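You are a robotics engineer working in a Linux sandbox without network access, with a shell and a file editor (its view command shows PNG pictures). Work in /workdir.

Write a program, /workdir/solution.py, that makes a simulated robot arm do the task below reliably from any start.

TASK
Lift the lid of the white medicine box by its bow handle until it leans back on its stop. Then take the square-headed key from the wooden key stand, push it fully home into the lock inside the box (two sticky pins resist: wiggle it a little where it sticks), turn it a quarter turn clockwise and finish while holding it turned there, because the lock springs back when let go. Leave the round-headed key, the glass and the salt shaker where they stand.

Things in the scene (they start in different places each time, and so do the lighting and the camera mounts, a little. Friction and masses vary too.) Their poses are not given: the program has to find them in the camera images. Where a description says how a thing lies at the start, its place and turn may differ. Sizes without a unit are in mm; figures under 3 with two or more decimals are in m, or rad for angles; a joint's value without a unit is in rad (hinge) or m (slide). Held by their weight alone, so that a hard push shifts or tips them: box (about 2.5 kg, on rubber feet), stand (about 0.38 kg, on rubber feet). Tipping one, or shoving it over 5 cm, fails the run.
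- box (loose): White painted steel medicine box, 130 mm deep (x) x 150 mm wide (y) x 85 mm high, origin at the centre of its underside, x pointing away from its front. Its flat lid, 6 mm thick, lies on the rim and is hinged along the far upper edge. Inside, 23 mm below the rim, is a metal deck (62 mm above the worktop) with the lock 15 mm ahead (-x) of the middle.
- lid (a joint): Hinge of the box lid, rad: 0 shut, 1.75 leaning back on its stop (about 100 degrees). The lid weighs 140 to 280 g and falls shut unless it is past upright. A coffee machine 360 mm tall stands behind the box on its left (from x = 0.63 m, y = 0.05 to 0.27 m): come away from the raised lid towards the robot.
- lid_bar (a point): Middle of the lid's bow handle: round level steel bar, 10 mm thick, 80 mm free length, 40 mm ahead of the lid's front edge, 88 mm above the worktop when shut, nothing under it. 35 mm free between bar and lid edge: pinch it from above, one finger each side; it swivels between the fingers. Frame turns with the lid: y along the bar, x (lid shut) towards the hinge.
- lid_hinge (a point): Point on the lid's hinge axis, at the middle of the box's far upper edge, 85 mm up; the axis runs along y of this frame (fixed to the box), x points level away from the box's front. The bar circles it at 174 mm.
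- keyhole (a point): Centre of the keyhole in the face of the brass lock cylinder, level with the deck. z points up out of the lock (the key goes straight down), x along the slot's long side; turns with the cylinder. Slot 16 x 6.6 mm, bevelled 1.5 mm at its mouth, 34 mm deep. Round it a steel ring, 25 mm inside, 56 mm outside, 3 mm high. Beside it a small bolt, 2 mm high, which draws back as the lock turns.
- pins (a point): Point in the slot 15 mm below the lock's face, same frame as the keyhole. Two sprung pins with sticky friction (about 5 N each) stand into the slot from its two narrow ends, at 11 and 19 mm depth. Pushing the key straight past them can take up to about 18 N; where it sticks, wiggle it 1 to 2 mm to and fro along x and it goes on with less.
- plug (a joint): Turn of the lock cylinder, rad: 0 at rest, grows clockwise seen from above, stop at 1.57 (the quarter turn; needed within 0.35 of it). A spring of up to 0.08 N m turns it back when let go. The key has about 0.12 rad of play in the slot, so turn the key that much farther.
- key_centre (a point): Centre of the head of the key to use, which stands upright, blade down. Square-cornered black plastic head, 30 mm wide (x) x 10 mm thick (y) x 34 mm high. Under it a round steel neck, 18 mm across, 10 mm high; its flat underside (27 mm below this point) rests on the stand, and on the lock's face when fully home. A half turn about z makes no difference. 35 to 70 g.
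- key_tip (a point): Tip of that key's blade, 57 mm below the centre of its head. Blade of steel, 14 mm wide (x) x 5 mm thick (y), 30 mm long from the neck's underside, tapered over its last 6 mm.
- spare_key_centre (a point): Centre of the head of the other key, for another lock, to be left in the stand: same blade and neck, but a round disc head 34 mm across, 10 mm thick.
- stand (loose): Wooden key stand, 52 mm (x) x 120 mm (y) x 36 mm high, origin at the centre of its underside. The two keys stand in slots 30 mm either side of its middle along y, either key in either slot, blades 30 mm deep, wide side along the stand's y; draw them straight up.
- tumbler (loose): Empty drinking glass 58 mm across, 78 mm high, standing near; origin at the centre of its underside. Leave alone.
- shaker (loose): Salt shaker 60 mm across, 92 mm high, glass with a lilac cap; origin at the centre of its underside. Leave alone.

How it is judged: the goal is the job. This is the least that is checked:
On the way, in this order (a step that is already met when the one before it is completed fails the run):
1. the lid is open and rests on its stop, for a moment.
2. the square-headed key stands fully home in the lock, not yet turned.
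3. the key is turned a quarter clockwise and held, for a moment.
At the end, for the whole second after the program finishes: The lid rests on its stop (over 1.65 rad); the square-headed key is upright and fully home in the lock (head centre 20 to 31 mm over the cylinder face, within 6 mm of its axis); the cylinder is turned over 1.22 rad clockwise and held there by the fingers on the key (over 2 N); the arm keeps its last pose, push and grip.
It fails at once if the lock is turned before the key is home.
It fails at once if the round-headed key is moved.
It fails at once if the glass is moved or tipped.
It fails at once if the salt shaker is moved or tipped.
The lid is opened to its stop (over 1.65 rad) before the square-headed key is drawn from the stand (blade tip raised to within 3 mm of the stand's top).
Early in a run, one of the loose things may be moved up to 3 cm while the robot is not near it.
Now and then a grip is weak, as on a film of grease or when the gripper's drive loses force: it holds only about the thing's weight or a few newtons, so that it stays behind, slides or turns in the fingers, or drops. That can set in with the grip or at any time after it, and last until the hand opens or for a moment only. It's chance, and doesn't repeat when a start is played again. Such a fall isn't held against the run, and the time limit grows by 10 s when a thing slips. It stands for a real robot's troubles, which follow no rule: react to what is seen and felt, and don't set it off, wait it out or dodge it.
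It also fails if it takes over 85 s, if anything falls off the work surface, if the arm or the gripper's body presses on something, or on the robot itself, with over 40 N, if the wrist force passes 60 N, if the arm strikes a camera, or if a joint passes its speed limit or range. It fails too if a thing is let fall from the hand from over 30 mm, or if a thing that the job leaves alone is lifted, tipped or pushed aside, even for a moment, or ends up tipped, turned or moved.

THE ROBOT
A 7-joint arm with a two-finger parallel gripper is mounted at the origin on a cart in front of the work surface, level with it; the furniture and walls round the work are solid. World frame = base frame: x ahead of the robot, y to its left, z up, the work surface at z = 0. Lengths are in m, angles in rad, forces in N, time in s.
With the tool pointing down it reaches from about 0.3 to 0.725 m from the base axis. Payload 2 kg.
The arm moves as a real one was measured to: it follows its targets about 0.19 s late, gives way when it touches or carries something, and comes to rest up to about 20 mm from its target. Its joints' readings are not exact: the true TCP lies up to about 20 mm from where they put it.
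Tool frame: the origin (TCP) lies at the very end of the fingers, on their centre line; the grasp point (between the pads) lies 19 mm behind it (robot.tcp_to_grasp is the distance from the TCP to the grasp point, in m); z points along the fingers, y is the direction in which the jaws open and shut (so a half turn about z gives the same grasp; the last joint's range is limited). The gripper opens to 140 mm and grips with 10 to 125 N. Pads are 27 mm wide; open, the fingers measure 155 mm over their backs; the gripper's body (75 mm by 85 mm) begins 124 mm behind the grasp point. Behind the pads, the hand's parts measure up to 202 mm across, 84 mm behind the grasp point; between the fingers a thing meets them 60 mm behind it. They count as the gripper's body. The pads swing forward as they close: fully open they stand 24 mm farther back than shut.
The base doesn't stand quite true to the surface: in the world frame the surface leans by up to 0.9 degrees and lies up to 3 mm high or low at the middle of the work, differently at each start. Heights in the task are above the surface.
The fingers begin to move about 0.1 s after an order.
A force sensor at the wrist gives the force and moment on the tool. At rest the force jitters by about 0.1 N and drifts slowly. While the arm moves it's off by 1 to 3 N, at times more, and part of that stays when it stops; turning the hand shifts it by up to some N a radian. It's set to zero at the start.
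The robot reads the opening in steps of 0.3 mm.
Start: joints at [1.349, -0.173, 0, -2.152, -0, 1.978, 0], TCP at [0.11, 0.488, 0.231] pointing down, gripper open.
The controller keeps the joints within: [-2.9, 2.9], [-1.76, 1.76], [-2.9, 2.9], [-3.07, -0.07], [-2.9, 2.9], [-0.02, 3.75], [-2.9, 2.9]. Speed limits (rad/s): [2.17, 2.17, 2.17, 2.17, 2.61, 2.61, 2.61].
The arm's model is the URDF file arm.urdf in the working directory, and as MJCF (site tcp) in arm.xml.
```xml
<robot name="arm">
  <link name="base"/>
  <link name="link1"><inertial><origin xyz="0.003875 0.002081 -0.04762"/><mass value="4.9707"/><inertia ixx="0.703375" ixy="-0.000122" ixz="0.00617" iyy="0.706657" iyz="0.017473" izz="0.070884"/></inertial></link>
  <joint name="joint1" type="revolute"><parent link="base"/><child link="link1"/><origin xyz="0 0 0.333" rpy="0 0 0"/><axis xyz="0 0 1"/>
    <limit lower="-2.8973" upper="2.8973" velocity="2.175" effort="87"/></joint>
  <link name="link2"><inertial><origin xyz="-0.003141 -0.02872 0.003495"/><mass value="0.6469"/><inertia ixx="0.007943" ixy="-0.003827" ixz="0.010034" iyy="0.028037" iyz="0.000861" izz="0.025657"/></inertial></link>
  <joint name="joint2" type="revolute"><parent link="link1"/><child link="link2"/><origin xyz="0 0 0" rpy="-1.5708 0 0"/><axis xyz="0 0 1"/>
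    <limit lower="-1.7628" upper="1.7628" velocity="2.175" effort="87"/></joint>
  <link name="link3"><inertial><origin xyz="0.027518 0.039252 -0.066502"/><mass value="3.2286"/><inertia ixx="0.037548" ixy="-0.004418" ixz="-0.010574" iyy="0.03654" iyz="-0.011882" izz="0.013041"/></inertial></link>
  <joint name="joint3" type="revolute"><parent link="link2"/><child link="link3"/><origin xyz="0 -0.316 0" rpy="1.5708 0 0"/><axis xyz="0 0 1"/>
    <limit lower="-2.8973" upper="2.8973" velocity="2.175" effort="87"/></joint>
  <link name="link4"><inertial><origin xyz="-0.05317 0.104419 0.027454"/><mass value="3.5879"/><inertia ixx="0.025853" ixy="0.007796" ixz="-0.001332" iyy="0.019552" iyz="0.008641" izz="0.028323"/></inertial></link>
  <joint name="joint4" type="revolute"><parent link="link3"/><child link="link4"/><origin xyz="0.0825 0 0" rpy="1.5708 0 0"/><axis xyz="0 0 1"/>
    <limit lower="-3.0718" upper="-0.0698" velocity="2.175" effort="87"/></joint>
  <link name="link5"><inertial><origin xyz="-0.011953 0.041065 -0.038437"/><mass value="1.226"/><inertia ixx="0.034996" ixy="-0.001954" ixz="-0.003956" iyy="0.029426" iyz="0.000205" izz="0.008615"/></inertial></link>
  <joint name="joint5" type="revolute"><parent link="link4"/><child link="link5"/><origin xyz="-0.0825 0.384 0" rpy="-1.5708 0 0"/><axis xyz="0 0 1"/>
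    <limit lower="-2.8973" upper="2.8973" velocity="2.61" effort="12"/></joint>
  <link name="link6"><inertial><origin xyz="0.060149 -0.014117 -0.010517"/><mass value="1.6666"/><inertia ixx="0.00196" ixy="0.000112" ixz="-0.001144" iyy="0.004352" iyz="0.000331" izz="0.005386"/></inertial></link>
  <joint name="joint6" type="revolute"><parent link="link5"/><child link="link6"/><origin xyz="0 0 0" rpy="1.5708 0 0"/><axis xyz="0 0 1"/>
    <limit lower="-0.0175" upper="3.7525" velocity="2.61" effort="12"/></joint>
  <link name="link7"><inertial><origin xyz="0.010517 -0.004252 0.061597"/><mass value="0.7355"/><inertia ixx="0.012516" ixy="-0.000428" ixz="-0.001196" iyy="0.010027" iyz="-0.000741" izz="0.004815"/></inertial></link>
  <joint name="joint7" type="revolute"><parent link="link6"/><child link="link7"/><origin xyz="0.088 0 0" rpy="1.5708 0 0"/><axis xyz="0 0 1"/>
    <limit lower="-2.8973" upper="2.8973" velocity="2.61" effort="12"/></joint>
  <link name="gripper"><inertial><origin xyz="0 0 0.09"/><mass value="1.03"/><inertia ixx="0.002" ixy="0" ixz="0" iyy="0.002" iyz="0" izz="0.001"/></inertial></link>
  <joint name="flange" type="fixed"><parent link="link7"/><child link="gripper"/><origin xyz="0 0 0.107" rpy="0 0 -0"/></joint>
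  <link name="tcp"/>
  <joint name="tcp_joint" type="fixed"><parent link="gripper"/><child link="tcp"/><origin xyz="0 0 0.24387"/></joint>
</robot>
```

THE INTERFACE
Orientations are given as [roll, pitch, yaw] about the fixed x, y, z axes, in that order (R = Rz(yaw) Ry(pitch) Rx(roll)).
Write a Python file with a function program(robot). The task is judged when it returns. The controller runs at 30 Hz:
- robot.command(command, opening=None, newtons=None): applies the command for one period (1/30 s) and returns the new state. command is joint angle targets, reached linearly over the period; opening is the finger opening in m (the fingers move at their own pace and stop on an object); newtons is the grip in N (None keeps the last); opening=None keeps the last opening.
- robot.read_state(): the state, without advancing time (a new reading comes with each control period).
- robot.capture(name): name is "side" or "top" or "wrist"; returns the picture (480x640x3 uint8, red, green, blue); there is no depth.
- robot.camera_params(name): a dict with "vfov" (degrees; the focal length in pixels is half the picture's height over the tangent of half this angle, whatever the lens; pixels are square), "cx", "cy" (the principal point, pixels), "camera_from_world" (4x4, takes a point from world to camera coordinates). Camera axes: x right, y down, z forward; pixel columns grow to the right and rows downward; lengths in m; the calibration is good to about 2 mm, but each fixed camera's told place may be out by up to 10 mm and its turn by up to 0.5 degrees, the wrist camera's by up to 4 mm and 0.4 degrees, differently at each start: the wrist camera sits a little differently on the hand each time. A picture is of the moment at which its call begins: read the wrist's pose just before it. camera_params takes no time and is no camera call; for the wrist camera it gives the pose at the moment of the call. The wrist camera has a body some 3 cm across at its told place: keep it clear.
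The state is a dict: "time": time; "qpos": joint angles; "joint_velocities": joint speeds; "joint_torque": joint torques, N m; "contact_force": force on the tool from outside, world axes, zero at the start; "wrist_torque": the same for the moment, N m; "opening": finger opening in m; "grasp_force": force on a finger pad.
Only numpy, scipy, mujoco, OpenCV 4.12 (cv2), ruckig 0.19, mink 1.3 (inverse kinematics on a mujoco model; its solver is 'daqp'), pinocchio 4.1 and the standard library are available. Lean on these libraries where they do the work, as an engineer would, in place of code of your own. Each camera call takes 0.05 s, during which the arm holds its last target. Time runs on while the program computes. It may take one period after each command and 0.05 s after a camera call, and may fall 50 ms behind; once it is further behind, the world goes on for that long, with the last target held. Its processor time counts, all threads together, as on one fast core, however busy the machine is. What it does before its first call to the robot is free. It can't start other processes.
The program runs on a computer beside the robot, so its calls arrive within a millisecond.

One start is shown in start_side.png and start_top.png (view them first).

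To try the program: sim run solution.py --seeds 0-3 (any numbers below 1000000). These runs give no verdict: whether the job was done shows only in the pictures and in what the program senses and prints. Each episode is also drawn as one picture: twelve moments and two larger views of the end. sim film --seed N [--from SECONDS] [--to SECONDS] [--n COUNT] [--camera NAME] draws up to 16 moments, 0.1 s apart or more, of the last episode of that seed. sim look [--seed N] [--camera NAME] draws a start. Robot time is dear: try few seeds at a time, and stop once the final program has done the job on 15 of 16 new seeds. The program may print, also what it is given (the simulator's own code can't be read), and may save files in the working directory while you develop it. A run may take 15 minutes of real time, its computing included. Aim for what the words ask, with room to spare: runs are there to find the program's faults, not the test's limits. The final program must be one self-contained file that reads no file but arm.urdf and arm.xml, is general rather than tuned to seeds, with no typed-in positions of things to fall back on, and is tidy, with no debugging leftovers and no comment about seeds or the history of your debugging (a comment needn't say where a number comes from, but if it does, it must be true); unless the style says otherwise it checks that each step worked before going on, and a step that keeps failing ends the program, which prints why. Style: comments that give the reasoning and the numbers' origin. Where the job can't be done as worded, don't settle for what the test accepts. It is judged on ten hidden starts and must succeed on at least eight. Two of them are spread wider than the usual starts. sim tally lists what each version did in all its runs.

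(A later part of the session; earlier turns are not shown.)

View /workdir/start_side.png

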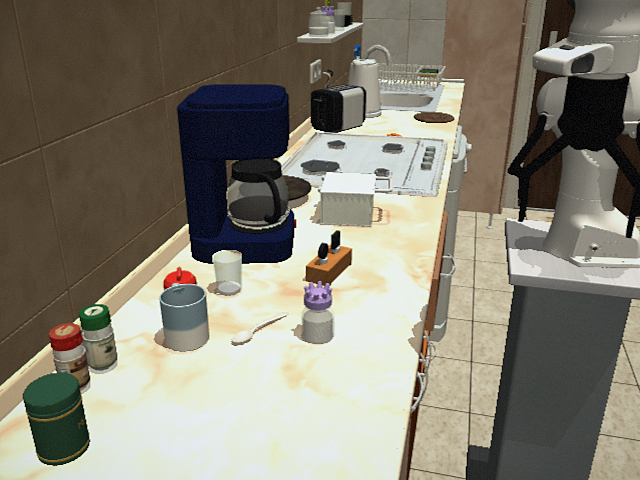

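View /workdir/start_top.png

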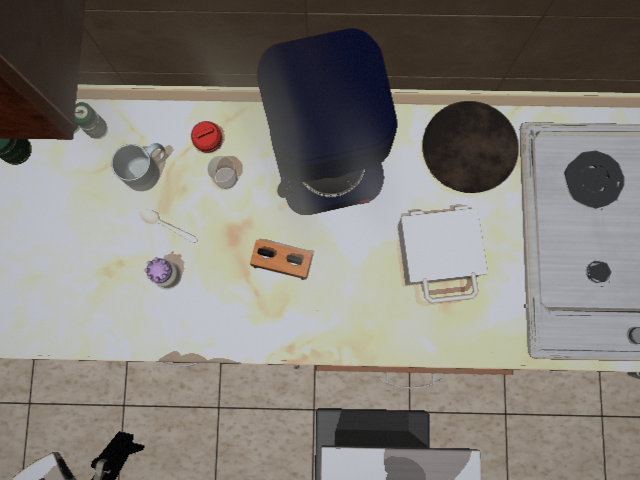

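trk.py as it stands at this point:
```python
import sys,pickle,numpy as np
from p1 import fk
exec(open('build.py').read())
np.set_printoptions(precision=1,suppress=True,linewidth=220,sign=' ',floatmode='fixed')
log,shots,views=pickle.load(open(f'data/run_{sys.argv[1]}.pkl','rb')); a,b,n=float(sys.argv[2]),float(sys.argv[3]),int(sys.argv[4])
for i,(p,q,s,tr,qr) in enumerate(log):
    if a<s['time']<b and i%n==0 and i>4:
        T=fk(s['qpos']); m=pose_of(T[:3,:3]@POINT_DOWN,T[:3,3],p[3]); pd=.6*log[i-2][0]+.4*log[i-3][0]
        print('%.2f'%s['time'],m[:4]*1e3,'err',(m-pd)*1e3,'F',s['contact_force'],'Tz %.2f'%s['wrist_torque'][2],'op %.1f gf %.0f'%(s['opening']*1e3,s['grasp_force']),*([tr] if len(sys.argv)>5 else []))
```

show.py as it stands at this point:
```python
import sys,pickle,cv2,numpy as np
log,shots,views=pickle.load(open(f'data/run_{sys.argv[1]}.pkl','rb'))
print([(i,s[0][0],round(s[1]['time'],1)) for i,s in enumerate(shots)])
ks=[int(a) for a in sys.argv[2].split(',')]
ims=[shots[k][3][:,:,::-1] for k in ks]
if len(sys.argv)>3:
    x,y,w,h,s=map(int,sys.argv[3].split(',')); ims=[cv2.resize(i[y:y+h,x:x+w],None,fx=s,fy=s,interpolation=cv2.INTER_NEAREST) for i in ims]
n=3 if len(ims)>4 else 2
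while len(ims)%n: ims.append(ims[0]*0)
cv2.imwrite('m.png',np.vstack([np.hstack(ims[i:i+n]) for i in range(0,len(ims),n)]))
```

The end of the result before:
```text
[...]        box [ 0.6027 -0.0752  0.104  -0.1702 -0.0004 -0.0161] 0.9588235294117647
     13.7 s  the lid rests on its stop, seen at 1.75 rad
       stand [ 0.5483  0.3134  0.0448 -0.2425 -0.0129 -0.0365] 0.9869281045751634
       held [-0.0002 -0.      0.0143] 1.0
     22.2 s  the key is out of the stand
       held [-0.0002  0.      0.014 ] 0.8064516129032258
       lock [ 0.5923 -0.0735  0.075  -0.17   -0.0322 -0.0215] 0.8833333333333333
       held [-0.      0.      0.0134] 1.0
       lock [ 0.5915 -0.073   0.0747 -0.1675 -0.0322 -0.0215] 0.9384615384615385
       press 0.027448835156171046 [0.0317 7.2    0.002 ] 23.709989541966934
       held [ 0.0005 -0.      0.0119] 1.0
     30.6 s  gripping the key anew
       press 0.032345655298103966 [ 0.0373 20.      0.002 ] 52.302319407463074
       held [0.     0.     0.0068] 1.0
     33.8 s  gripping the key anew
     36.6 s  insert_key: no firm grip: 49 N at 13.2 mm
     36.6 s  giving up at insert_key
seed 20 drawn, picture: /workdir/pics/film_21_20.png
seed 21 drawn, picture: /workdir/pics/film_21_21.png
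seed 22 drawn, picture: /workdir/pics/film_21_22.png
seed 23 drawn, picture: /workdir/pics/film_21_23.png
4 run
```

```bash
cd /workdir; python trk.py 86682 28.6 37 2; python show.py 86682 10,11,12,13; cp m.png m2.png; python show.py 98937 10,11,12 240,150,160,220,4; cp m.png m3.png; python show.py 96170 9,10,11 240,150,160,220,4; python -c "
import cv2,numpy as np
a=cv2.imread('m3.png');b=cv2.imread('m.png');cv2.imwrite('m.png',np.hstack([a[:880],b[:880,640:]]))"
```

View /workdir/m2.png

View /workdir/m.png

```text
28.65 [ 591.1  -71.6  107.5 -167.6] err [ 0.5  0.3  0.3 -0.1  0.4  0.8] F [-1.7 -3.3 -0.7] Tz 0.04 op 9.0 gf 25
28.72 [ 591.1  -71.7  106.1 -167.7] err [ 0.5  0.3  0.2 -0.2  0.5  0.9] F [-1.8 -3.1 -0.7] Tz 0.03 op 9.0 gf 25
28.78 [ 591.2  -71.7  104.8 -167.6] err [ 0.5  0.3  0.3 -0.2  0.6  0.8] F [-1.6 -2.7 -0.6] Tz 0.03 op 9.0 gf 25
28.85 [ 591.2  -71.7  103.5 -167.6] err [ 0.5  0.4  0.2 -0.1  0.6  0.8] F [-1.8 -2.5 -0.2] Tz 0.04 op 9.0 gf 25
28.92 [ 591.1  -71.7  102.2 -167.5] err [ 0.4  0.4  0.3 -0.1  0.7  1.1] F [-2.0 -2.7  0.3] Tz 0.03 op 9.0 gf 25
28.98 [ 590.8  -71.7  100.9 -167.6] err [ 0.1  0.4  0.3 -0.2  0.9  1.8] F [-1.7 -2.2 -0.1] Tz 0.03 op 9.0 gf 25
29.05 [ 590.8  -71.7   99.6 -167.6] err [-0.0  0.5  0.4 -0.2  0.9  1.9] F [-2.1 -2.3  0.9] Tz 0.03 op 9.0 gf 25
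29.12 [ 590.9  -71.8   98.6 -167.7] err [ 0.1  0.5  0.7 -0.2  0.9  1.6] F [-1.1 -2.6  0.5] Tz 0.02 op 9.0 gf 25
29.18 [ 591.1  -71.8   97.8 -167.6] err [ 0.3  0.5  1.2 -0.2  1.0  1.0] F [-1.8 -2.2  0.9] Tz 0.02 op 9.0 gf 25
29.25 [ 591.2  -71.8   96.9 -167.6] err [ 0.3  0.5  1.6 -0.2  1.0  0.8] F [-1.9 -2.4  0.8] Tz 0.03 op 9.0 gf 25
29.32 [ 591.2  -71.9   95.9 -167.7] err [ 0.3  0.5  1.9 -0.2  1.0  0.5] F [-2.2 -2.1  1.2] Tz 0.03 op 9.0 gf 25
29.38 [ 591.5  -71.9   95.0 -167.7] err [ 0.5  0.5  2.4 -0.2  1.0 -0.2] F [-2.1 -2.4  2.2] Tz 0.03 op 9.0 gf 26
29.45 [ 592.0  -72.0   94.6 -167.7] err [ 1.0  0.5  3.3 -0.2  1.0 -1.5] F [-1.9 -2.5  2.2] Tz 0.03 op 9.0 gf 26
29.52 [ 592.4  -72.1   94.2 -167.8] err [ 1.4  0.4  4.1 -0.3  0.8 -2.7] F [-1.8 -2.8  2.5] Tz 0.03 op 9.0 gf 25
29.58 [ 592.6  -72.1   93.8 -167.7] err [ 1.6  0.4  4.4 -0.2  0.8 -3.3] F [-1.6 -2.9  3.0] Tz 0.03 op 9.0 gf 25
29.65 [ 592.5  -72.1   93.3 -167.7] err [ 1.5  0.4  4.3 -0.3  0.8 -3.3] F [-1.3 -3.1  3.7] Tz 0.03 op 9.0 gf 26
29.72 [ 592.5  -72.1   92.8 -167.7] err [ 1.6  0.5  4.1 -0.2  0.9 -3.3] F [-1.7 -2.8  5.5] Tz 0.02 op 9.3 gf 26
29.78 [ 592.3  -72.0   92.4 -167.6] err [ 1.8  0.5  4.3 -0.2  0.9 -3.4] F [-1.6 -3.0  6.1] Tz 0.03 op 9.3 gf 26
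29.85 [ 592.2  -72.0   92.1 -167.6] err [ 2.1  0.4  4.4 -0.1  0.9 -3.9] F [-1.7 -3.2  5.9] Tz 0.03 op 9.3 gf 25
29.92 [ 592.4  -72.2   91.5 -167.8] err [ 1.5  0.4  4.2 -0.4  0.9 -3.7] F [-3.1 -2.6  6.5] Tz 0.03 op 9.3 gf 25
29.98 [ 592.8  -72.6   90.2 -167.7] err [ 0.5  0.3  3.3 -0.2  1.1 -2.3] F [-1.9 -2.9  5.6] Tz 0.05 op 9.3 gf 25
30.05 [ 591.9  -72.8   87.4 -167.9] err [-1.1  0.1  1.2 -0.5  1.5  2.0] F [-1.7 -1.7  4.3] Tz 0.03 op 9.3 gf 24
30.12 [ 590.6  -72.7   84.3 -167.9] err [-1.9  0.2 -1.7 -0.4  2.0  5.6] F [-1.2 -2.1  9.4] Tz 0.03 op 9.3 gf 29
30.18 [ 590.5  -72.6   84.5 -167.8] err [-0.5 -0.0 -1.6 -0.3  1.8  2.6] F [-1.1 -2.2  4.3] Tz 0.03 op 9.3 gf 24
30.25 [ 590.3  -72.6   84.5 -167.7] err [ 0.5 -0.1 -2.0 -0.3  1.7  1.2] F [-1.2 -2.2  4.9] Tz 0.02 op 9.3 gf 25
30.32 [ 590.5  -72.6   84.6 -167.8] err [ 0.6 -0.2 -2.4 -0.3  1.7  1.0] F [-1.3 -2.3  3.3] Tz 0.03 op 9.3 gf 24
30.38 [ 590.6  -72.6   84.7 -167.6] err [ 0.1 -0.1 -3.1 -0.1  1.6  1.0] F [-2.0 -2.1  3.0] Tz 0.02 op 9.3 gf 24
30.45 [ 590.6  -72.6   84.7 -167.6] err [-0.5 -0.0 -3.7 -0.1  1.7  1.5] F [-1.7 -2.1  1.6] Tz 0.03 op 9.3 gf 24
30.52 [ 590.6  -72.6   84.7 -167.6] err [-0.6 -0.1 -4.1 -0.1  1.7  1.5] F [-1.4 -1.9  1.6] Tz 0.03 op 9.3 gf 24
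30.58 [ 590.6  -72.6   84.7 -167.6] err [-0.4 -0.1 -4.4 -0.1  1.7  1.5] F [-1.4 -2.3  1.8] Tz 0.03 op 9.3 gf 24
30.70 [ 590.6  -72.6   84.8 -167.7] err [-0.4 -0.1 -4.4 -0.2  1.7  1.4] F [-1.5 -2.3  1.6] Tz 0.03 op 9.3 gf 24
30.77 [ 590.7  -72.6   85.0 -167.6] err [-0.3 -0.1 -4.2 -0.1  1.6  1.0] F [-1.4 -2.6 -0.1] Tz 0.02 op 15.1 gf 0
30.83 [ 591.0  -72.7   85.6 -167.6] err [-0.0 -0.1 -3.6 -0.1  1.5  0.1] F [-2.0 -2.5  0.0] Tz 0.04 op 18.0 gf 0
30.90 [ 591.2  -72.7   86.1 -167.5] err [ 0.2 -0.1 -3.1 -0.1  1.4 -0.7] F [-1.9 -2.4  0.1] Tz 0.03 op 18.0 gf 0
30.97 [ 591.3  -72.7   86.3 -167.6] err [ 0.3 -0.1 -2.9 -0.1  1.4 -1.1] F [-1.5 -2.5  0.5] Tz 0.03 op 18.0 gf 0
31.03 [ 591.3  -72.7   86.3 -167.6] err [ 0.3 -0.2 -2.9 -0.1  1.4 -1.1] F [-1.6 -2.8  0.5] Tz 0.03 op 18.0 gf 0
31.10 [ 591.3  -72.7   86.3 -167.7] err [ 0.3 -0.2 -2.9 -0.2  1.4 -1.1] F [-1.8 -2.5  0.3] Tz 0.04 op 11.9 gf 0
31.17 [ 591.4  -72.7   86.6 -167.7] err [ 0.4 -0.2 -2.6 -0.2  1.3 -1.4] F [-2.2 -2.6 -0.0] Tz 0.02 op 8.1 gf 52
31.23 [ 591.4  -72.7   86.5 -167.6] err [ 0.4 -0.2 -2.7 -0.1  1.4 -1.3] F [-1.9 -2.3  0.1] Tz 0.02 op 8.1 gf 52
31.30 [ 591.4  -72.7   86.6 -167.7] err [ 0.4 -0.2 -2.6 -0.2  1.3 -1.4] F [-2.0 -2.4  0.2] Tz 0.02 op 8.1 gf 52
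31.37 [ 591.4  -72.7   86.5 -167.7] err [ 0.4 -0.2 -2.7 -0.2  1.4 -1.3] F [-2.2 -2.4  0.4] Tz 0.03 op 8.1 gf 52
31.43 [ 591.9  -72.8   86.0 -167.6] err [ 0.8 -0.2  0.5 -0.2  1.2 -2.4] F [-6.2 -1.5 12.1] Tz -0.01 op 8.1 gf 54
31.50 [ 591.6  -72.8   86.9 -167.6] err [ 0.3 -0.1  2.8 -0.2  1.2 -2.5] F [-4.1 -1.7  1.2] Tz 0.02 op 8.1 gf 52
31.57 [ 591.4  -72.8   86.2 -167.6] err [-0.1  0.0  3.3 -0.2  1.3 -1.6] F [-2.7 -2.2  5.3] Tz 0.02 op 8.1 gf 52
31.63 [ 591.4  -72.8   86.2 -167.7] err [ 0.2  0.0  4.6 -0.2  1.3 -1.6] F [-3.1 -2.3  5.5] Tz 0.01 op 8.1 gf 52
31.70 [ 591.3  -72.7   86.3 -167.7] err [ 0.6 -0.0  5.1 -0.2  1.3 -1.7] F [-1.7 -2.2  2.9] Tz 0.02 op 8.1 gf 52
31.77 [ 591.2  -72.7   86.2 -167.6] err [ 1.1 -0.1  5.0 -0.1  1.3 -2.4] F [-2.3 -2.4  5.4] Tz 0.02 op 8.1 gf 52
31.83 [ 591.3  -72.7   86.2 -167.6] err [ 0.8 -0.0  5.0 -0.1  1.3 -2.4] F [-2.7 -2.3  6.9] Tz 0.02 op 8.1 gf 52
31.90 [ 591.4  -72.8   86.1 -167.6] err [-0.3  0.1  4.9 -0.1  1.3 -1.8] F [-3.7 -2.2  7.3] Tz 0.01 op 8.1 gf 52
31.97 [ 591.4  -72.8   86.1 -167.5] err [-1.5  0.3  4.9 -0.0  1.4  0.2] F [-2.6 -2.3  8.3] Tz 0.01 op 8.1 gf 53
32.03 [ 591.4  -72.8   86.0 -167.5] err [-1.6  0.3  4.9  0.0  1.4  0.4] F [-3.1 -1.9  8.4] Tz 0.01 op 8.1 gf 53
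32.10 [ 591.1  -72.7   85.9 -167.4] err [-0.8  0.2  4.9  0.0  1.5 -0.0] F [-1.5 -2.2  9.0] Tz 0.03 op 8.1 gf 53
32.17 [ 591.0  -72.7   85.9 -167.5] err [ 0.7 -0.0  4.9  0.0  1.3 -2.1] F [-1.6 -2.4 10.6] Tz 0.02 op 8.1 gf 53
32.23 [ 591.1  -72.6   85.9 -167.3] err [ 1.8 -0.1  5.0  0.2  1.2 -3.6] F [-2.3 -2.5 10.7] Tz 0.03 op 8.1 gf 53
32.30 [ 591.2  -72.7   85.9 -167.4] err [ 1.6 -0.2  5.0  0.1  1.2 -3.6] F [-3.1 -2.3 12.4] Tz 0.03 op 8.1 gf 53
32.37 [ 591.2  -72.7   85.8 -167.5] err [ 0.4  0.0  4.9  0.0  1.3 -2.2] F [-3.6 -2.2 13.4] Tz 0.02 op 8.1 gf 53
32.43 [ 591.2  -72.7   85.8 -167.4] err [-1.2  0.3  4.9  0.0  1.5  0.3] F [-3.4 -1.7 13.6] Tz 0.02 op 8.1 gf 53
32.50 [ 591.2  -72.8   85.7 -167.5] err [-1.9  0.3  4.9 -0.0  1.5  1.3] F [-3.4 -1.4 14.4] Tz 0.02 op 8.1 gf 53
32.57 [ 591.0  -72.8   85.6 -167.5] err [-1.6  0.3  4.9 -0.0  1.6  1.5] F [-2.1 -1.9 14.6] Tz 0.03 op 8.1 gf 53
32.63 [ 590.9  -72.7   85.6 -167.4] err [-0.2  0.1  4.9  0.1  1.4 -0.4] F [-1.9 -2.3 15.5] Tz 0.04 op 8.1 gf 53
32.70 [ 590.9  -72.7   85.6 -167.4] err [ 1.2 -0.1  5.0  0.1  1.3 -2.6] F [-2.1 -2.3 16.7] Tz 0.03 op 8.1 gf 54
32.77 [ 590.9  -72.7   85.6 -167.3] err [ 1.6 -0.2  5.0  0.1  1.2 -3.3] F [-2.1 -2.3 17.8] Tz 0.03 op 8.1 gf 54
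32.83 [ 591.0  -72.7   85.5 -167.3] err [ 0.9 -0.0  5.0  0.1  1.3 -2.6] F [-3.5 -2.7 19.3] Tz 0.03 op 8.1 gf 54
32.90 [ 591.1  -72.8   85.5 -167.5] err [-0.6  0.1  4.9  0.0  1.4 -0.3] F [-3.8 -2.2 19.6] Tz 0.02 op 8.1 gf 54
32.97 [ 591.0  -72.8   85.4 -167.4] err [-1.9  0.3  4.9  0.0  1.6  2.0] F [-3.2 -1.9 20.4] Tz 0.02 op 8.1 gf 54
33.03 [ 591.0  -72.8   85.4 -167.5] err [-2.0  0.3  4.9 -0.0  1.6  2.3] F [-3.5 -1.7 20.9] Tz 0.02 op 8.1 gf 54
33.10 [ 590.8  -72.8   85.3 -167.5] err [-1.1  0.2  4.9 -0.1  1.6  1.5] F [-1.6 -1.9 20.9] Tz 0.03 op 8.1 gf 54
33.17 [ 590.7  -72.7   85.3 -167.5] err [ 0.4 -0.0  4.9 -0.0  1.4 -1.1] F [-1.7 -2.4 21.4] Tz 0.02 op 8.1 gf 54
33.23 [ 590.7  -72.6   85.3 -167.4] err [ 1.4 -0.1  5.0  0.1  1.3 -2.9] F [-2.1 -2.3 23.3] Tz 0.02 op 8.1 gf 54
33.30 [ 590.8  -72.7   85.3 -167.4] err [ 1.2 -0.2  4.9  0.1  1.2 -2.9] F [-3.3 -2.2 23.3] Tz 0.02 op 8.1 gf 54
33.37 [ 590.9  -72.7   85.4 -167.5] err [ 0.1  0.0  4.8  0.0  1.4 -1.2] F [-3.3 -1.6 22.0] Tz 0.01 op 8.1 gf 54
33.43 [ 591.0  -72.8   85.5 -167.5] err [-1.1  0.2  4.4 -0.1  1.5  1.0] F [-2.4 -1.6 18.9] Tz 0.01 op 8.1 gf 54
33.50 [ 591.0  -72.8   85.6 -167.5] err [-1.4  0.2  3.8 -0.1  1.5  1.3] F [-2.0 -1.6 15.2] Tz 0.02 op 8.1 gf 54
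33.57 [ 591.0  -72.8   85.8 -167.5] err [-0.8  0.1  3.2 -0.0  1.5  1.1] F [-0.8 -1.6 10.3] Tz 0.03 op 8.1 gf 53
33.63 [ 591.0  -72.7   85.9 -167.5] err [-0.1 -0.0  2.6 -0.0  1.5  0.8] F [-0.8 -1.6  8.4] Tz 0.03 op 8.1 gf 53
33.70 [ 591.1  -72.8   86.1 -167.5] err [ 0.1 -0.1  2.2 -0.0  1.5  0.7] F [-0.7 -2.0  5.7] Tz 0.03 op 8.1 gf 52
33.77 [ 591.2  -72.8   86.2 -167.5] err [ 0.2 -0.1  1.9 -0.1  1.4  0.4] F [-1.4 -2.0  4.5] Tz 0.02 op 8.1 gf 52
33.88 [ 591.2  -72.8   86.2 -167.6] err [ 0.1 -0.1  1.9 -0.1  1.5  0.4] F [-1.2 -2.0  4.5] Tz 0.02 op 8.1 gf 52
33.95 [ 591.3  -72.8   86.2 -167.5] err [ 0.2 -0.1  1.9 -0.1  1.5  0.3] F [-1.5 -2.6 -0.3] Tz 0.03 op 14.2 gf 0
34.02 [ 591.2  -72.8   86.1 -167.5] err [ 0.1 -0.1  1.8  0.0  1.4  0.5] F [-1.3 -2.5  0.3] Tz 0.03 op 18.0 gf 0
34.08 [ 591.2  -72.8   86.1 -167.5] err [ 0.1 -0.1  1.8 -0.0  1.5  0.5] F [-1.4 -2.8  0.1] Tz 0.02 op 18.0 gf 0
34.15 [ 591.2  -72.8   86.1 -167.5] err [ 0.1 -0.1  1.8  0.0  1.4  0.5] F [-1.6 -2.9 -0.1] Tz 0.03 op 18.0 gf 0
34.22 [ 591.2  -72.8   86.1 -167.5] err [ 0.1 -0.1  1.8  0.0  1.4  0.5] F [-1.6 -2.8 -0.1] Tz 0.03 op 18.0 gf 0
34.28 [ 591.3  -72.8   86.0 -167.4] err [ 0.2 -0.1  1.8  0.0  1.5  0.4] F [-1.5 -2.4  0.2] Tz 0.03 op 18.0 gf 0
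34.35 [ 591.6  -72.8   85.5 -167.4] err [ 0.5 -0.1  2.1  0.0  1.4 -0.3] F [-1.2 -2.8  1.1] Tz 0.03 op 18.0 gf 0
34.42 [ 591.8  -72.8   83.5 -167.4] err [ 0.6 -0.0  2.0  0.1  1.5 -0.5] F [-1.0 -3.0  0.7] Tz 0.03 op 18.0 gf 0
34.48 [ 591.9  -72.9   80.8 -167.4] err [ 0.7 -0.0  1.4  0.1  1.7 -0.3] F [-1.3 -3.1 -0.1] Tz 0.02 op 18.0 gf 0
34.55 [ 592.0  -72.9   78.5 -167.5] err [ 0.7 -0.0  0.8 -0.0  1.8 -0.2] F [-1.6 -3.0 -0.1] Tz 0.03 op 18.0 gf 0
34.62 [ 592.0  -72.9   77.5 -167.5] err [ 0.8 -0.0  0.4 -0.0  1.9 -0.0] F [-1.7 -2.9 -0.1] Tz 0.03 op 18.0 gf 0
34.68 [ 592.0  -72.9   77.5 -167.4] err [ 0.7 -0.0  0.3  0.0  1.9  0.1] F [-1.7 -2.8  0.4] Tz 0.04 op 18.0 gf 0
34.75 [ 592.1  -72.9   77.6 -167.4] err [ 0.9 -0.0  0.5  0.0  1.8 -0.3] F [-2.1 -2.5  1.3] Tz 0.04 op 13.5 gf 49
34.82 [ 592.1  -72.9   77.6 -167.4] err [ 0.8  0.0  0.5  0.1  1.9 -0.2] F [-1.9 -2.6  1.7] Tz 0.04 op 13.5 gf 49
34.88 [ 592.1  -72.9   77.6 -167.5] err [ 0.8 -0.0  0.5  0.0  1.9 -0.2] F [-1.6 -2.8  1.8] Tz 0.04 op 13.5 gf 49
34.95 [ 592.1  -72.9   77.6 -167.4] err [ 0.8  0.0  0.5  0.1  1.9 -0.1] F [-1.9 -2.6  1.8] Tz 0.03 op 13.5 gf 49
35.02 [ 592.1  -72.9   77.6 -167.5] err [ 0.8 -0.0  0.5  0.0  1.8 -0.2] F [-1.9 -2.7  1.9] Tz 0.04 op 13.5 gf 49
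35.08 [ 592.1  -72.9   77.6 -167.4] err [ 0.8 -0.0  0.5  0.1  1.8 -0.2] F [-1.6 -2.7 -0.1] Tz 0.03 op 18.0 gf 0
35.15 [ 592.1  -72.9   77.6 -167.4] err [ 0.8  0.0  0.5  0.1  1.9 -0.2] F [-1.7 -2.8  0.3] Tz 0.04 op 18.0 gf 0
35.22 [ 592.1  -72.9   77.6 -167.4] err [ 0.8 -0.0  0.5  0.1  1.9 -0.2] F [-1.8 -2.9  0.2] Tz 0.04 op 18.0 gf 0
35.28 [ 592.1  -72.9   77.6 -167.4] err [ 0.8 -0.0  0.5  0.0  1.9 -0.2] F [-1.9 -2.8  0.0] Tz 0.04 op 18.0 gf 0
35.35 [ 592.1  -72.9   77.6 -167.4] err [ 0.8  0.0  0.5  0.1  1.8 -0.1] F [-1.7 -2.6  0.3] Tz 0.04 op 18.0 gf 0
35.42 [ 592.1  -72.9   77.7 -167.4] err [ 0.9 -0.0  0.5  0.0  1.8 -0.3] F [-1.8 -2.5  1.6] Tz 0.04 op 13.2 gf 49
35.48 [ 592.1  -73.0   77.6 -167.4] err [ 0.8 -0.1  0.5  0.0  1.8 -0.3] F [-1.5 -2.6  1.4] Tz 0.04 op 13.2 gf 49
35.55 [ 592.1  -72.9   77.6 -167.4] err [ 0.8 -0.0  0.5  0.1  1.8 -0.2] F [-1.7 -2.6  1.6] Tz 0.04 op 13.2 gf 49
35.62 [ 592.1  -73.0   77.7 -167.5] err [ 0.8 -0.0  0.5  0.0  1.8 -0.3] F [-1.7 -2.6  1.6] Tz 0.04 op 13.2 gf 49
35.68 [ 592.1  -72.9   77.6 -167.4] err [ 0.8  0.0  0.5  0.1  1.9 -0.2] F [-1.7 -2.6  1.4] Tz 0.04 op 13.2 gf 49
35.75 [ 592.1  -72.9   77.7 -167.5] err [ 0.9 -0.0  0.5  0.0  1.8 -0.3] F [-1.7 -2.6 -0.5] Tz 0.04 op 18.0 gf 0
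35.82 [ 592.1  -72.9   77.6 -167.4] err [ 0.8 -0.0  0.5  0.1  1.8 -0.3] F [-1.7 -2.8 -0.1] Tz 0.04 op 18.0 gf 0
35.88 [ 592.1  -72.9   77.6 -167.4] err [ 0.8  0.0  0.5  0.1  1.9 -0.3] F [-2.2 -2.6  0.1] Tz 0.04 op 18.0 gf 0
35.95 [ 592.1  -73.0   77.7 -167.4] err [ 0.8 -0.1  0.5  0.0  1.8 -0.3] F [-1.9 -2.5  0.0] Tz 0.04 op 18.0 gf 0
36.02 [ 592.1  -72.9   77.6 -167.4] err [ 0.8 -0.0  0.5  0.0  1.8 -0.2] F [-2.0 -2.9 -0.1] Tz 0.04 op 18.0 gf 0
36.08 [ 592.1  -72.9   77.7 -167.4] err [ 0.9 -0.0  0.6  0.1  1.8 -0.4] F [-1.6 -2.9  1.5] Tz 0.03 op 13.2 gf 49
36.15 [ 592.1  -72.9   77.7 -167.4] err [ 0.9 -0.0  0.6  0.1  1.8 -0.3] F [-1.4 -2.7  1.6] Tz 0.04 op 13.2 gf 49
36.22 [ 592.1  -72.9   77.7 -167.4] err [ 0.9 -0.0  0.6  0.0  1.8 -0.4] F [-1.6 -2.8  1.5] Tz 0.03 op 13.2 gf 49
36.28 [ 592.1  -72.9   77.7 -167.4] err [ 0.9 -0.0  0.6  0.0  1.8 -0.4] F [-1.2 -3.0  1.6] Tz 0.03 op 13.2 gf 49
36.35 [ 592.1  -72.9   77.7 -167.4] err [ 0.9 -0.0  0.6  0.1  1.8 -0.4] F [-1.4 -2.8  1.4] Tz 0.03 op 13.2 gf 49
36.42 [ 592.1  -72.9   77.7 -167.4] err [ 0.9 -0.0  0.6  0.0  1.8 -0.4] F [-1.6 -2.8  0.1] Tz 0.03 op 18.0 gf 0
36.48 [ 592.1  -72.9   77.7 -167.5] err [ 0.8 -0.0  0.6  0.0  1.8 -0.3] F [-1.6 -2.7  0.1] Tz 0.03 op 18.0 gf 0
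36.55 [ 592.1  -72.9   77.7 -167.4] err [ 0.9 -0.0  0.6  0.1  1.8 -0.4] F [-1.8 -2.8  0.0] Tz 0.03 op 18.0 gf 0
[(0, 't', 0.0), (1, 'w', 0.3), (2, 'w', 2.5), (3, 'w', 2.5), (4, 'w', 4.7), (5, 'w', 6.1), (6, 'w', 13.7), (7, 'w', 17.6), (8, 'w', 18.6), (9, 'w', 20.7), (10, 'w', 26.2), (11, 'w', 27.2), (12, 'w', 30.6), (13, 'w', 33.8)]
[(0, 't', 0.0), (1, 'w', 0.3), (2, 'w', 2.3), (3, 'w', 2.4), (4, 'w', 4.8), (5, 'w', 6.2), (6, 'w', 13.8), (7, 'w', 17.6), (8, 'w', 18.6), (9, 'w', 20.7), (10, 'w', 25.9), (11, 'w', 26.8), (12, 'w', 31.7), (13, 'w', 34.4), (14, 'w', 37.3), (15, 'w', 40.2)]
[(0, 't', 0.0), (1, 'w', 0.3), (2, 'w', 2.5), (3, 'w', 2.5), (4, 'w', 4.8), (5, 'w', 6.2), (6, 'w', 13.8), (7, 'w', 17.8), (8, 'w', 18.7), (9, 'w', 20.9), (10, 'w', 26.1), (11, 'w', 27.1), (12, 'w', 32.0)]
```

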